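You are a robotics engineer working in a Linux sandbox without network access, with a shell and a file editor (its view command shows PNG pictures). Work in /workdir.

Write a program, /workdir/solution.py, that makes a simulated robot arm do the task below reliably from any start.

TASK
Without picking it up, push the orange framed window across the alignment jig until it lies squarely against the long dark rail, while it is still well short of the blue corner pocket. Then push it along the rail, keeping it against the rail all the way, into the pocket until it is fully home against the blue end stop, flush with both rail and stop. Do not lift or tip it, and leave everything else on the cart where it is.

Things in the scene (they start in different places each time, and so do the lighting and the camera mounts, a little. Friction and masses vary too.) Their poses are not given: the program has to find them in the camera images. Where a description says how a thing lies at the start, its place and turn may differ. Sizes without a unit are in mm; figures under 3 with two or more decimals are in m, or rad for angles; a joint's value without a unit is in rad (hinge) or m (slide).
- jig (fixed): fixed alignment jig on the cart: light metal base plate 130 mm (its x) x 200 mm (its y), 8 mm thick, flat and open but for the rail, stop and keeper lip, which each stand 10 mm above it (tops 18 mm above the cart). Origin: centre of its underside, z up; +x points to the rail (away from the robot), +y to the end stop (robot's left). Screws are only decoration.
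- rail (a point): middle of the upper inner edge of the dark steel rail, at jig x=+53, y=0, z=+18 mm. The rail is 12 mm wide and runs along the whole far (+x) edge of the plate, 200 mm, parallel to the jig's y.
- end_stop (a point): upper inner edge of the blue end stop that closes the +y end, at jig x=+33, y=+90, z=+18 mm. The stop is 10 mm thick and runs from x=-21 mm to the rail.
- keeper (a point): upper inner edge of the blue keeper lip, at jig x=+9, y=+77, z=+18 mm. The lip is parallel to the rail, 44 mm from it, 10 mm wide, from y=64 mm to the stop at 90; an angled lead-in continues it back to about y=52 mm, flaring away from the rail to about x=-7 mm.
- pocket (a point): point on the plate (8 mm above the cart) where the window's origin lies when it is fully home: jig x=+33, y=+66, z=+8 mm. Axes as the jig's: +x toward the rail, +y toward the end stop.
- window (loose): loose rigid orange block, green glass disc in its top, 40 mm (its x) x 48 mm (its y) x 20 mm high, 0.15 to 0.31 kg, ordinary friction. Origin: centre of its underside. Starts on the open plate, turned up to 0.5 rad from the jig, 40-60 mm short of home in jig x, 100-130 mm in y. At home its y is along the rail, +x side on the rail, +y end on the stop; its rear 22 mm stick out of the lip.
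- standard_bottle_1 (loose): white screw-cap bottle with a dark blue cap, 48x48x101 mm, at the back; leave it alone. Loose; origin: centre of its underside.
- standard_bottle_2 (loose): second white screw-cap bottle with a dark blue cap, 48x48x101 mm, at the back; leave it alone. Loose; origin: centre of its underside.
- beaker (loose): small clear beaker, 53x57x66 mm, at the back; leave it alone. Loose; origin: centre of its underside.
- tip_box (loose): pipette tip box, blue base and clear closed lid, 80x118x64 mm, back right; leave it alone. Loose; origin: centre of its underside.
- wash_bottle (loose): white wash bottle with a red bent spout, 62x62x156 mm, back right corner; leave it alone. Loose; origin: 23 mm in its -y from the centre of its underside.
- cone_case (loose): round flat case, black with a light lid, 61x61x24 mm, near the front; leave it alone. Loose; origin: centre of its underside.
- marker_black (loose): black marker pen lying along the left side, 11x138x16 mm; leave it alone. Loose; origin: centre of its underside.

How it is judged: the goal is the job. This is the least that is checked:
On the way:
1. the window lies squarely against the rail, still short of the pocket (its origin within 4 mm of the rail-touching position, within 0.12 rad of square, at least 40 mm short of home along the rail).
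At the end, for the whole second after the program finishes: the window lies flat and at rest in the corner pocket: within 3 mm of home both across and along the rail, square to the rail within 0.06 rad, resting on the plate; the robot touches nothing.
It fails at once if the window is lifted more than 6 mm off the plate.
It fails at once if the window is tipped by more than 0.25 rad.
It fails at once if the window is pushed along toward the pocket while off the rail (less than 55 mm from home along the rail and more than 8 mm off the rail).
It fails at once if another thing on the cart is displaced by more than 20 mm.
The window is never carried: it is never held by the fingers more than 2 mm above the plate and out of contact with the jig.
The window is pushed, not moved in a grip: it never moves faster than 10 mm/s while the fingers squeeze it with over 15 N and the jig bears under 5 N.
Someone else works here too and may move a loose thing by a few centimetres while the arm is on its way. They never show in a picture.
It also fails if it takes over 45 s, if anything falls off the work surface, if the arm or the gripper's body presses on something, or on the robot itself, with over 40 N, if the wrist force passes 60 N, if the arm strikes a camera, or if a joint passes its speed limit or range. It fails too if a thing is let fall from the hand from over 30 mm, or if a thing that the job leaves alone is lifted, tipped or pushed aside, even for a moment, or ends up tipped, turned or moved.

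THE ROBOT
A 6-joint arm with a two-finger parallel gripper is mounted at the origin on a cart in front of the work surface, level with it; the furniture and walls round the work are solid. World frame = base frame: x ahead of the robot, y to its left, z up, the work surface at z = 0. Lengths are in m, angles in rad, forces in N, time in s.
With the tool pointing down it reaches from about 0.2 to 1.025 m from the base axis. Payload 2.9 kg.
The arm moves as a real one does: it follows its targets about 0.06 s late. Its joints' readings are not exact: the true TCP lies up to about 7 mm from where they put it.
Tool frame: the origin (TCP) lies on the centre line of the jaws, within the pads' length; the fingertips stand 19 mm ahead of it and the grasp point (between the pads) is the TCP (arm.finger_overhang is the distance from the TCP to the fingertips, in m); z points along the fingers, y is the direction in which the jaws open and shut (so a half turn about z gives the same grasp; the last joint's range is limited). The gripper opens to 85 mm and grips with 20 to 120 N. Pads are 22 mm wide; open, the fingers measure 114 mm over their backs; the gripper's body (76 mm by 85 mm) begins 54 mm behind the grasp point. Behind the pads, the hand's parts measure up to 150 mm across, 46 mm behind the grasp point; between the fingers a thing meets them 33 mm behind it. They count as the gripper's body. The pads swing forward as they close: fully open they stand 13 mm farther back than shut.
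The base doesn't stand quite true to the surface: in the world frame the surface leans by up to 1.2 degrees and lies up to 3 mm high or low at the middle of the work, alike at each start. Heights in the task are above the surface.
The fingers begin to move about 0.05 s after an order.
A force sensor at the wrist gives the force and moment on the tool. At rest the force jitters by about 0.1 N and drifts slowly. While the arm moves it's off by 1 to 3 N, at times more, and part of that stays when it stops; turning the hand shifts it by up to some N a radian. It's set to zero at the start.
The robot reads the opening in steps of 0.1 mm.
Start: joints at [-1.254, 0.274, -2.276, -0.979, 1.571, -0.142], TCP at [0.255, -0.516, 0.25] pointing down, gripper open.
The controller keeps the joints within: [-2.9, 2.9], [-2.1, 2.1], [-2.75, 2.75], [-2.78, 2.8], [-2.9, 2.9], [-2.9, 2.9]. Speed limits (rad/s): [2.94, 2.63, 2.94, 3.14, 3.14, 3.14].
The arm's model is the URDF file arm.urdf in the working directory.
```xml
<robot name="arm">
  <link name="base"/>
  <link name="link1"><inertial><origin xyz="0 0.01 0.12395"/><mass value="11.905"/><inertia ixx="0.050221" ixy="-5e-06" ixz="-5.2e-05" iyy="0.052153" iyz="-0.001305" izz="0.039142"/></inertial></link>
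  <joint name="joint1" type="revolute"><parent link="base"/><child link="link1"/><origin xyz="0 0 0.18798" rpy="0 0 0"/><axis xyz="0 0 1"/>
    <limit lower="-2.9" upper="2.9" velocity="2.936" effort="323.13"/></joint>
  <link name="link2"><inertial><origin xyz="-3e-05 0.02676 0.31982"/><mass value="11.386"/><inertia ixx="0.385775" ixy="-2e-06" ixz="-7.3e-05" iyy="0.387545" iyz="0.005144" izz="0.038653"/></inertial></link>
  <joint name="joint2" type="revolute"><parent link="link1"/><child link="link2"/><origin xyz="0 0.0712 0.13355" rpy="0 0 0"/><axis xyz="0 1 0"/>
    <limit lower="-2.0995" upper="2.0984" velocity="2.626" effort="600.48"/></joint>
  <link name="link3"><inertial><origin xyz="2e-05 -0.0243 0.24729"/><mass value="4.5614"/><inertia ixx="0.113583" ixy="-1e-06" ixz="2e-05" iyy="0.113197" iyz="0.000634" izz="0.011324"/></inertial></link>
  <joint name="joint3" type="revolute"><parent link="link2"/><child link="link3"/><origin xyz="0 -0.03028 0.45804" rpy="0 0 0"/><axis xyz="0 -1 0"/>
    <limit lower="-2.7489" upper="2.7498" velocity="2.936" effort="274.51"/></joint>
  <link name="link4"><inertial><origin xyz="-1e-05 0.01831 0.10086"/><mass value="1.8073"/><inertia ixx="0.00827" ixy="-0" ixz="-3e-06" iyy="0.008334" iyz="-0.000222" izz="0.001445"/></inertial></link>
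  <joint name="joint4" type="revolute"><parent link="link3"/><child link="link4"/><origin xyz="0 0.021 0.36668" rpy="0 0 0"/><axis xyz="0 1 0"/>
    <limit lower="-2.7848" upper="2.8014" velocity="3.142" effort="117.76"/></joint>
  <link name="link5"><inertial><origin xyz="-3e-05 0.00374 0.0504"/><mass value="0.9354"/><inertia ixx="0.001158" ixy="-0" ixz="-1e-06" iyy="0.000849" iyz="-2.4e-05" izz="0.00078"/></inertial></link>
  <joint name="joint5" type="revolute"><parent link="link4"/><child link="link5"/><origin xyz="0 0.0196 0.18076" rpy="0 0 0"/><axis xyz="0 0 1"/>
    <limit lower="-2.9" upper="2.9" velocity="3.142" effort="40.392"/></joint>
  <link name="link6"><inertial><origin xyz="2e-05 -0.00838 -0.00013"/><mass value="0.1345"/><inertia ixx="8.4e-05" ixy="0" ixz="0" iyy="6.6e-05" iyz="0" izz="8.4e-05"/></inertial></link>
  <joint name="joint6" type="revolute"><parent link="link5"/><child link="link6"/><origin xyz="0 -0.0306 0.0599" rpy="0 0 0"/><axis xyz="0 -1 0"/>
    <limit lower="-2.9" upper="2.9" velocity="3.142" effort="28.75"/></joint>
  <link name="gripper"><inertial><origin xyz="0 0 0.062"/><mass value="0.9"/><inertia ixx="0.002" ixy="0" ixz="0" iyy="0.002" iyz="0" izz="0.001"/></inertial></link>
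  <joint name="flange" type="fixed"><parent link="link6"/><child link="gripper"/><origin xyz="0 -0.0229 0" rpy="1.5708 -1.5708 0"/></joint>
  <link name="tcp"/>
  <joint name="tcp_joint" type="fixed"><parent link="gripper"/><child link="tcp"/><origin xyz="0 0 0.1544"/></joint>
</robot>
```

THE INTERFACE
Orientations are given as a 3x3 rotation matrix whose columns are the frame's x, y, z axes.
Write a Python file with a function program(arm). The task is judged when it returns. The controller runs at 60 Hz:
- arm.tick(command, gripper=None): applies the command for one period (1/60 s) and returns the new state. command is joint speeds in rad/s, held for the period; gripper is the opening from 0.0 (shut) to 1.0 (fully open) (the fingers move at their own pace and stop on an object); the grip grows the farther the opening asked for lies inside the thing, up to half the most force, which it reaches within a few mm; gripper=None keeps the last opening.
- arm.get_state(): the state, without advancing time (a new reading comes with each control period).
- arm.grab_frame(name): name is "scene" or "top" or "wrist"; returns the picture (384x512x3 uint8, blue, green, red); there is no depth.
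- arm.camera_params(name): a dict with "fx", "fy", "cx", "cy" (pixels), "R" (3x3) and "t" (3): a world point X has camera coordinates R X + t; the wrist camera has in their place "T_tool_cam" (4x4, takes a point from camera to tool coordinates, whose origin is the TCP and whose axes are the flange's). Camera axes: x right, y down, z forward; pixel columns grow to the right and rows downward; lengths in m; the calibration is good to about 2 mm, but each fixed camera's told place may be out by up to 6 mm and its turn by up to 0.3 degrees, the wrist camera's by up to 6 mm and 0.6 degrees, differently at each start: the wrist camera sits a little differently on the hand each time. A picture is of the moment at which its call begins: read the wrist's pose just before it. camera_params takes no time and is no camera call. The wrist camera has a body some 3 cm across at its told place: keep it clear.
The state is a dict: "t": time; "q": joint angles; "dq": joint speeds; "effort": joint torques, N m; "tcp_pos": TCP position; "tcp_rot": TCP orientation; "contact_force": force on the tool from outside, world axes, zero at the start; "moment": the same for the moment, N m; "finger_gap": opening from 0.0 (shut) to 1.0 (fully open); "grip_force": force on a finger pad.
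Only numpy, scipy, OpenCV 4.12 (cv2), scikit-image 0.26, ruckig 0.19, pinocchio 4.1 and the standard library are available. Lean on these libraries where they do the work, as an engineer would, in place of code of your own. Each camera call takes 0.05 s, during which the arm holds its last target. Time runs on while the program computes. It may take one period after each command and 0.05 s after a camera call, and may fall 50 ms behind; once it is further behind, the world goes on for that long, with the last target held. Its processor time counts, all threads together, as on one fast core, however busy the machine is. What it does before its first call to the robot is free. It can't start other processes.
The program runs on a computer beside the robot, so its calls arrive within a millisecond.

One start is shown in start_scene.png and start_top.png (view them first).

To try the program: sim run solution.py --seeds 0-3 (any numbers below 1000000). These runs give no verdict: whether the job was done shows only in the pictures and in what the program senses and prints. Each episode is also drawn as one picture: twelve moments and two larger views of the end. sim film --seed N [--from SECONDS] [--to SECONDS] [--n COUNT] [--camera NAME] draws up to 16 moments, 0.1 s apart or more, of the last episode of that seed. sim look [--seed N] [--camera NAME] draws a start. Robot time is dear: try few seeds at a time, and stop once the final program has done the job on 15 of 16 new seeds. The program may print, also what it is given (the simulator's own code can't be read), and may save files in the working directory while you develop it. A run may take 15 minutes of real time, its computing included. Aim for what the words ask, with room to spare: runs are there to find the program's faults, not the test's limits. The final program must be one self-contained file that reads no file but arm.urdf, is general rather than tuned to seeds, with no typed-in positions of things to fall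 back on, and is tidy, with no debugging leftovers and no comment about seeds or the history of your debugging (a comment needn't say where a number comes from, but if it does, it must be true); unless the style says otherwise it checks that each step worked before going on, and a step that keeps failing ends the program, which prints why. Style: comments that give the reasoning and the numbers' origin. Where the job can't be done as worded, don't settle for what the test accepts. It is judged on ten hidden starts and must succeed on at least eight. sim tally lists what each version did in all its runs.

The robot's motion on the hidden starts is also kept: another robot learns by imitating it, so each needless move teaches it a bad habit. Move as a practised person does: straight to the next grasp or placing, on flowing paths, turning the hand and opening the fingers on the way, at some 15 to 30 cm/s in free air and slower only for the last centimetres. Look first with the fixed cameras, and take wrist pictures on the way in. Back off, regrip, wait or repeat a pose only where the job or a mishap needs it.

View /workdir/start_scene.png

View /workdir/start_top.png

```bash
cd /workdir; ls -la; sim --help; sim run --help; sim look --help; sim film --help; nproc; cat arm.urdf | head -50
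```

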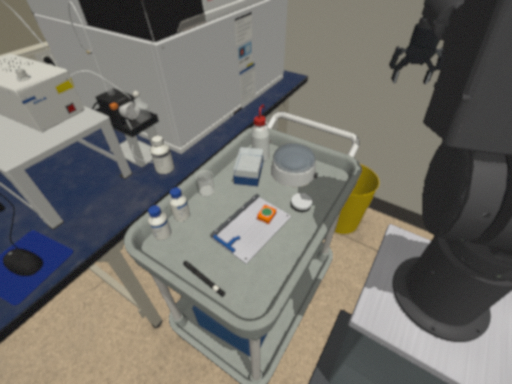

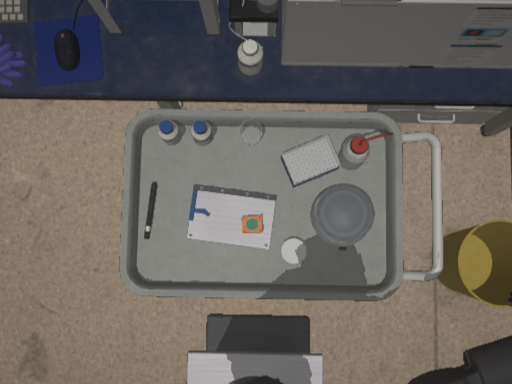

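```text
total 524
drwxr-xr-x  3 agent agent   4096 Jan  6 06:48 .
drwxr-xr-x 23 root  root    4096 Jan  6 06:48 ..
-rw-r--r--  1 agent agent   3059 Jan  1  1970 arm.urdf
drwxr-xr-x  2 agent agent   4096 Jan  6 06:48 pics
-rw-r--r--  1 agent agent 281516 Jan  1  1970 start_scene.png
-rw-r--r--  1 agent agent 234400 Jan  1  1970 start_top.png
usage: sim [-h] {run,look,film,tally} ...

positional arguments:
  {run,look,film,tally}

options:
  -h, --help            show this help message and exit
usage: sim run [-h] [--seeds SEEDS] [--film] program

positional arguments:
  program

options:
  -h, --help     show this help message and exit
  --seeds SEEDS
  --film
usage: sim look [-h] [--seed SEED] [--camera CAMERA]

options:
  -h, --help       show this help message and exit
  --seed SEED
  --camera CAMERA
usage: sim film [-h] [--seed SEED] [--from START] [--to STOP] [--n N]
                [--camera CAMERA]

options:
  -h, --help       show this help message and exit
  --seed SEED
  --from START
  --to STOP
  --n N
  --camera CAMERA
4
<robot name="arm">
  <link name="base"/>
  <link name="link1"><inertial><origin xyz="0 0.01 0.12395"/><mass value="11.905"/><inertia ixx="0.050221" ixy="-5e-06" ixz="-5.2e-05" iyy="0.052153" iyz="-0.001305" izz="0.039142"/></inertial></link>
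  <joint name="joint1" type="revolute"><parent link="base"/><child link="link1"/><origin xyz="0 0 0.18798" rpy="0 0 0"/><axis xyz="0 0 1"/>
    <limit lower="-2.9" upper="2.9" velocity="2.936" effort="323.13"/></joint>
  <link name="link2"><inertial><origin xyz="-3e-05 0.02676 0.31982"/><mass value="11.386"/><inertia ixx="0.385775" ixy="-2e-06" ixz="-7.3e-05" iyy="0.387545" iyz="0.005144" izz="0.038653"/></inertial></link>
  <joint name="joint2" type="revolute"><parent link="link1"/><child link="link2"/><origin xyz="0 0.0712 0.13355" rpy="0 0 0"/><axis xyz="0 1 0"/>
    <limit lower="-2.0995" upper="2.0984" velocity="2.626" effort="600.48"/></joint>
  <link name="link3"><inertial><origin xyz="2e-05 -0.0243 0.24729"/><mass value="4.5614"/><inertia ixx="0.113583" ixy="-1e-06" ixz="2e-05" iyy="0.113197" iyz="0.000634" izz="0.011324"/></inertial></link>
  <joint name="joint3" type="revolute"><parent link="link2"/><child link="link3"/><origin xyz="0 -0.03028 0.45804" rpy="0 0 0"/><axis xyz="0 -1 0"/>
    <limit lower="-2.7489" upper="2.7498" velocity="2.936" effort="274.51"/></joint>
  <link name="link4"><inertial><origin xyz="-1e-05 0.01831 0.10086"/><mass value="1.8073"/><inertia ixx="0.00827" ixy="-0" ixz="-3e-06" iyy="0.008334" iyz="-0.000222" izz="0.001445"/></inertial></link>
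  <joint name="joint4" type="revolute"><parent link="link3"/><child link="link4"/><origin xyz="0 0.021 0.36668" rpy="0 0 0"/><axis xyz="0 1 0"/>
    <limit lower="-2.7848" upper="2.8014" velocity="3.142" effort="117.76"/></joint>
  <link name="link5"><inertial><origin xyz="-3e-05 0.00374 0.0504"/><mass value="0.9354"/><inertia ixx="0.001158" ixy="-0" ixz="-1e-06" iyy="0.000849" iyz="-2.4e-05" izz="0.00078"/></inertial></link>
  <joint name="joint5" type="revolute"><parent link="link4"/><child link="link5"/><origin xyz="0 0.0196 0.18076" rpy="0 0 0"/><axis xyz="0 0 1"/>
    <limit lower="-2.9" upper="2.9" velocity="3.142" effort="40.392"/></joint>
  <link name="link6"><inertial><origin xyz="2e-05 -0.00838 -0.00013"/><mass value="0.1345"/><inertia ixx="8.4e-05" ixy="0" ixz="0" iyy="6.6e-05" iyz="0" izz="8.4e-05"/></inertial></link>
  <joint name="joint6" type="revolute"><parent link="link5"/><child link="link6"/><origin xyz="0 -0.0306 0.0599" rpy="0 0 0"/><axis xyz="0 -1 0"/>
    <limit lower="-2.9" upper="2.9" velocity="3.142" effort="28.75"/></joint>
  <link name="gripper"><inertial><origin xyz="0 0 0.062"/><mass value="0.9"/><inertia ixx="0.002" ixy="0" ixz="0" iyy="0.002" iyz="0" izz="0.001"/></inertial></link>
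  <joint name="flange" type="fixed"><parent link="link6"/><child link="gripper"/><origin xyz="0 -0.0229 0" rpy="1.5708 -1.5708 0"/></joint>
  <link name="tcp"/>
  <joint name="tcp_joint" type="fixed"><parent link="gripper"/><child link="tcp"/><origin xyz="0 0 0.1544"/></joint>
</robot>
```

```bash
cd /workdir; mkdir -p dev; cat > dev/p0.py <<'E'
import numpy as np, cv2, pickle, time
def program(arm):
    s=arm.get_state(); print(s, arm.finger_overhang, [a for a in dir(arm)])
    d={}
    for n in ('scene','top','wrist'):
        d[n]=(arm.grab_frame(n),arm.camera_params(n)); print(n,d[n][1])
    pickle.dump(d,open('dev/start_%d.pkl'%int(time.time()*1000),'wb'))
E
sim run dev/p0.py --seeds 0; ls dev pics; for s in 1 2 3 4 5 6; do sim look --seed $s --camera top; done; python3 -c "import cv2,pinocchio,ruckig;print('ok')"
```

```text
seed 0: ran (1.45 s)
  peaks (forces smoothed over 0.04 s; joint_speed as a share of its limit): {'wrist_N': 0.02, 'joint_speed': 0.0}
  printed:
    {'t': 0.0, 'q': array([-1.25431271,  0.27429226, -2.27617573, -0.97846602,  1.57079981,
           -0.14231991]), 'dq': array([ 0.00136543, -0.00078273, -0.00272449, -0.00121365, -0.00254583,
           -0.00028336]), 'effort': array([ 3.07880568e-01, -5.03224411e+01,  2.77544908e+01, -6.37043991e+00,
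           -8.78888245e-04,  6.69299299e-03]), 'tcp_pos': array([ 0.25450577, -0.51520375,  0.24979746]), 'tcp_rot': array([[ 4.42875460e-01, -8.96583063e-01, -3.71917875e-04],
           [-8.96582346e-01, -4.42875582e-01,  1.14685317e-03],
           [-1.19296247e-03, -1.74458123e-04, -9.99999273e-01]]), 'contact_force': array([0., 0., 0.]), 'moment': array([-4.58963862e-05, -6.45776816e-04,  3.90637112e-04]), 'grip_force': 0.0, 'finger_gap': 1.000526932084309} 0.019 ['PlanningError', '__class__', '__delattr__', '__dict__', '__dir__', '__doc__', '__eq__', '__format__', '__ge__', '__getattribute__', '__getstate__', '__gt__', '__hash__', '__init__', '__init_subclass__', '__le__', '__lt__', '__module__', '__ne__', '__new__', '__reduce__', '__reduce_ex__', '__repr__', '__setattr__', '__sizeof__', '__str__', '__subclasshook__', '__weakref__', 'camera_params', 'finger_overhang', 'get_state', 'grab_frame', 'tick']
    scene {'fx': 287.0983873021968, 'fy': 287.0983873021968, 'cx': 254.29860720583847, 'cy': 189.0080306814249, 'R': array([[-0.83495444, -0.55018608, -0.01209763],
           [-0.38466918,  0.59920691, -0.70212584],
           [ 0.39354885, -0.5815895 , -0.7119501 ]]), 't': array([0.40485093, 0.23414861, 0.6572053 ])}
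    top {'fx': 566.4176177688265, 'fy': 566.4176177688265, 'cx': 258.58253921602136, 'cy': 192.8958531617712, 'R': array([[ 0.00266752, -0.99994034,  0.01059226],
           [-0.99381878, -0.00382646, -0.11094862],
           [ 0.11098253, -0.01023083, -0.9937697 ]]), 't': array([0.00840468, 0.53195693, 1.30108082])}
    wrist {'fx': 396.19336782053006, 'fy': 396.19336782053006, 'cx': 262.1644382374915, 'cy': 190.63387850180237, 'T_tool_cam': array([[ 2.96074820e-04, -9.52382864e-01, -3.04904564e-01,
             7.73229141e-02],
           [ 9.99999751e-01,  4.77080575e-04, -5.19141516e-04,
             2.40631116e-02],
           [ 6.39885529e-04, -3.04904334e-01,  9.52382768e-01,
            -1.24288849e-01],
           [ 0.00000000e+00,  0.00000000e+00,  0.00000000e+00,
             1.00000000e+00]])}
1 run
dev:
p0.py
start_1799218111997.pkl

pics:
picture: /workdir/pics/look_1.png
picture: /workdir/pics/look_2.png
picture: /workdir/pics/look_3.png
picture: /workdir/pics/look_4.png
picture: /workdir/pics/look_5.png
picture: /workdir/pics/look_6.png
ok
```

```bash
cd /workdir; python3 -c "
import cv2,numpy as np
ims=[cv2.imread('pics/look_%d.png'%i) for i in range(1,7)]
print(ims[0].shape)
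ims=[cv2.resize(cv2.resize(i,(512,384))[90:320,100:440],None,fx=2,fy=2,interpolation=cv2.INTER_CUBIC) for i in ims]
cv2.imwrite('dev/m.png',np.vstack([np.hstack(ims[i:i+2]) for i in (0,2,4)]))
import pickle,glob
d=pickle.load(open(glob.glob('dev/start*')[0],'rb'))
cv2.imwrite('dev/m2.png',np.hstack([cv2.resize(d['top'][0][160:280,170:310],None,fx=6,fy=6,interpolation=cv2.INTER_CUBIC),cv2.resize(d['wrist'][0],(960,720))]))
"
```

View /workdir/dev/m.png

View /workdir/dev/m2.png

```text
(384, 512, 3)
```

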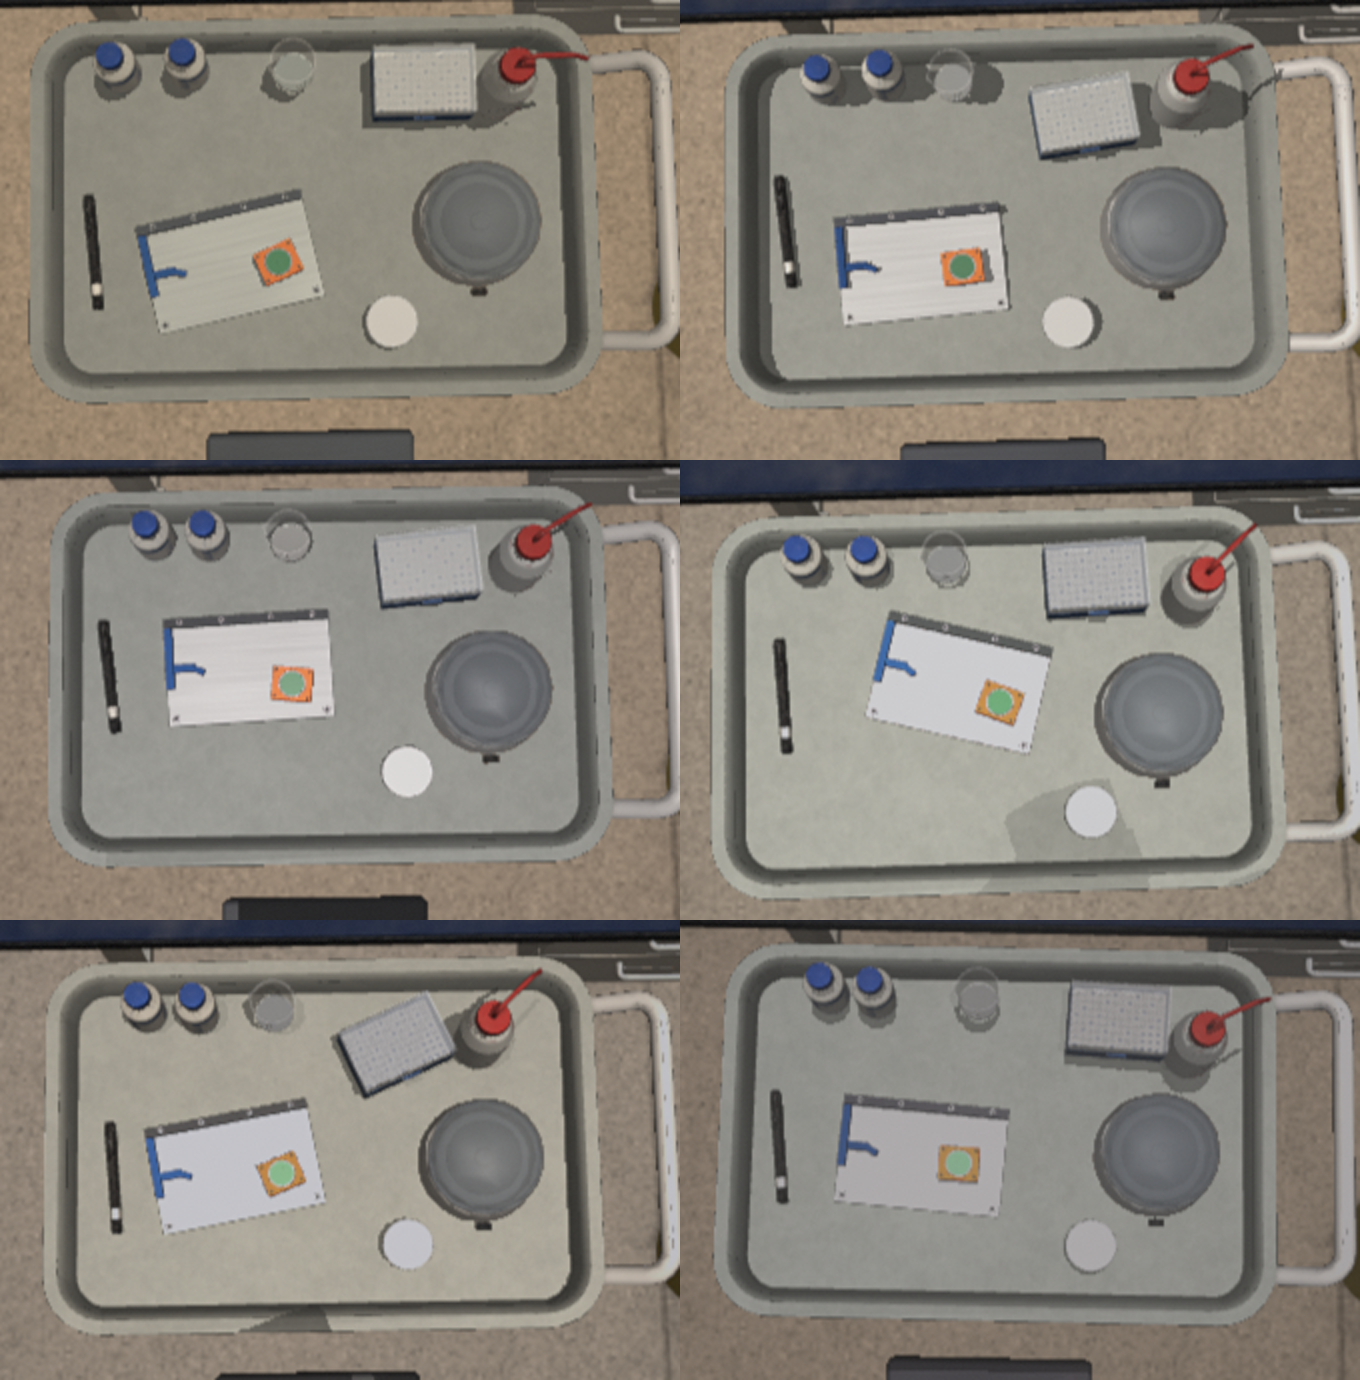

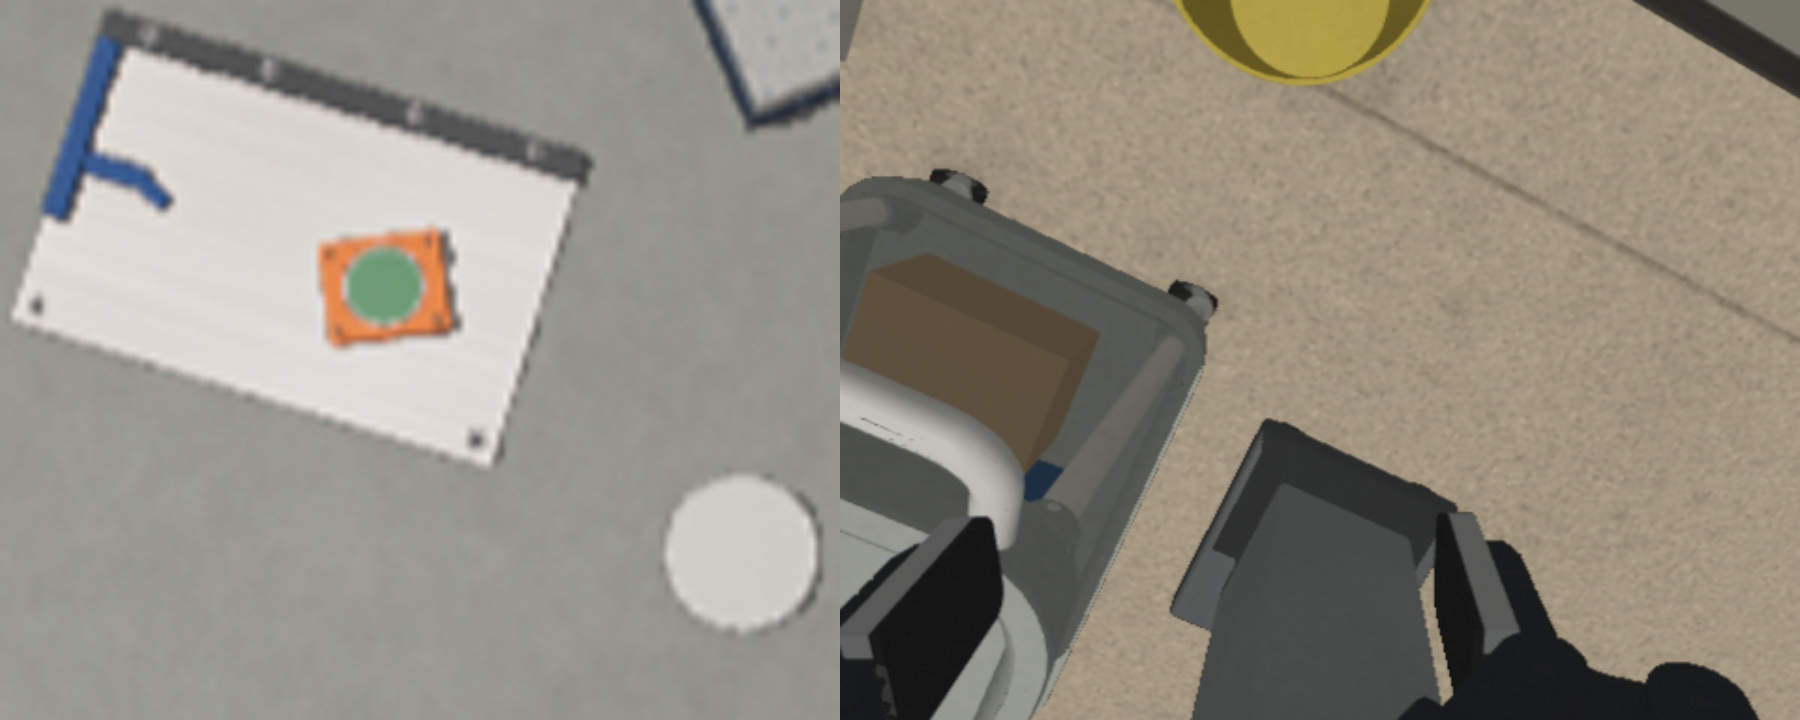

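```bash
cd /workdir; cat > dev/p1.py <<'E'
import numpy as np, cv2, pickle, time, pinocchio as pin
M=pin.buildModelFromUrdf('arm.urdf'); D=M.createData(); F=M.getFrameId('tcp')
def Rd(y):
    c,s=np.cos(y),np.sin(y); return np.array([[c,s,0],[s,-c,0],[0,0,-1.]])
def program(arm):
    s=arm.get_state(); q=s['q'].copy(); log=[]; fr=[]
    def snap(n):
        st=arm.get_state(); fr.append((n,st,arm.grab_frame(n),arm.camera_params(n),q.copy()))
    def step(p,y,g=None):
        nonlocal q
        qn=q.copy()
        for _ in range(2):
            pin.framesForwardKinematics(M,D,qn); T=D.oMf[F]
            e=np.r_[p-T.translation,pin.log3(Rd(y)@T.rotation.T)]
            qn+=np.linalg.solve(pin.computeFrameJacobian(M,D,qn,F,pin.LOCAL_WORLD_ALIGNED),e)
        st=arm.tick((qn-q)*60,g); q=qn; log.append((st,np.r_[p,y],q.copy())); return st
    for n in('top','scene','wrist'): snap(n)
    im,c=fr[0][2],fr[0][3]
    h=cv2.cvtColor(im,cv2.COLOR_BGR2HSV)
    m=((h[...,0]>6)&(h[...,0]<22)&(h[...,1]>130)&(h[...,2]>120)).astype(np.uint8); m[:150]=0;m[300:]=0;m[:,400:]=0;m[:,:130]=0
    v,u=np.nonzero(m); u,v=np.median(u),np.median(v)
    o=-c['R'].T@c['t']; d=c['R'].T@np.array([(u-c['cx'])/c['fx'],(v-c['cy'])/c['fy'],1]); w=o+d*(0.028-o[2])/d[2]; print(w)
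    cur=np.r_[s['tcp_pos'],np.arctan2(s['tcp_rot'][1,0],s['tcp_rot'][0,0])]
    def go(t,T,g=None,snaps=()):
        nonlocal cur
        n=int(T*60); a=cur.copy(); t=np.array(t)
        for i in range(1,n+1):
            x=i/n; k=x**3*(10-15*x+6*x*x); cur=a+(t-a)*k; step(cur[:3],cur[3],g)
            if i in [int(z*n) for z in snaps]: snap('wrist')
    go([w[0]-.04,w[1],.2,0],2.5,None,(.5,.7,.85,1))
    go([w[0]-.04,w[1],.12,0],.8,None,(.5,1))
    go([w[0]-.04,w[1],.07,0],.6,None,(1,))
    go(cur,.8,.5,(1,)); go(cur,.6,.2,(1,)); go(cur,.6,0.,(1,)); go(cur,.5,.2,(1,)); snap('top'); snap('scene')
    go([w[0]-.01,w[1]+.06,.07,0],.8,None,(1,))
    go([w[0]-.01,w[1]+.06,.045,0],.6,None,(1,)); go(cur,.3)
    f0=log[-1][0]['contact_force']
    for i in range(300):
        cur[2]-=.008/60; st=step(cur[:3],cur[3])
        if st['contact_force'][2]-f0[2]>6: break
    print('touch',cur,st['tcp_pos']); go(cur,.3,None,(1,)); snap('scene')
    go(cur+[0,0,.005,0],.4,None,(1,))
    go(cur+[0,0,.04,0],.6); go(cur+[.02,-.13,0,1.57],1.6,None,(.5,1)); snap('scene');snap('top')
    pickle.dump((log,fr),open('dev/p1_%d.pkl'%int(time.time()*1000),'wb'))
E
sim run dev/p1.py --seeds 0-1; ls dev pics
```

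```text
seed 0: ran (16.33 s)
  peaks (forces smoothed over 0.04 s; joint_speed as a share of its limit): {'wrist_N': 37.36, 'joint_speed': 0.72}
  printed:
    [0.49392167 0.06294587 0.028     ]
    touch [0.48392167 0.12294587 0.02273333 0.        ] [0.48440954 0.12298822 0.02353127]
seed 1: ran (15.9 s, 0.05 s of it while the program computed)
  peaks (forces smoothed over 0.04 s; joint_speed as a share of its limit): {'wrist_N': 19.05, 'joint_speed': 0.73}
  printed:
    [0.43375083 0.03962372 0.028     ]
    touch [0.42375083 0.09962372 0.0266     0.        ] [0.47966382 0.10201186 0.03255868]
seed 0 drawn, picture: /workdir/pics/film_3_0.png
seed 1 drawn, picture: /workdir/pics/film_3_1.png
2 run
dev:
m.png
m2.png
p0.py
p1.py
p1_1799218318382.pkl
p1_1799218318883.pkl
start_1799218111997.pkl

pics:
film_3_0.png
film_3_1.png
look_1.png
look_2.png
look_3.png
look_4.png
look_5.png
look_6.png
```

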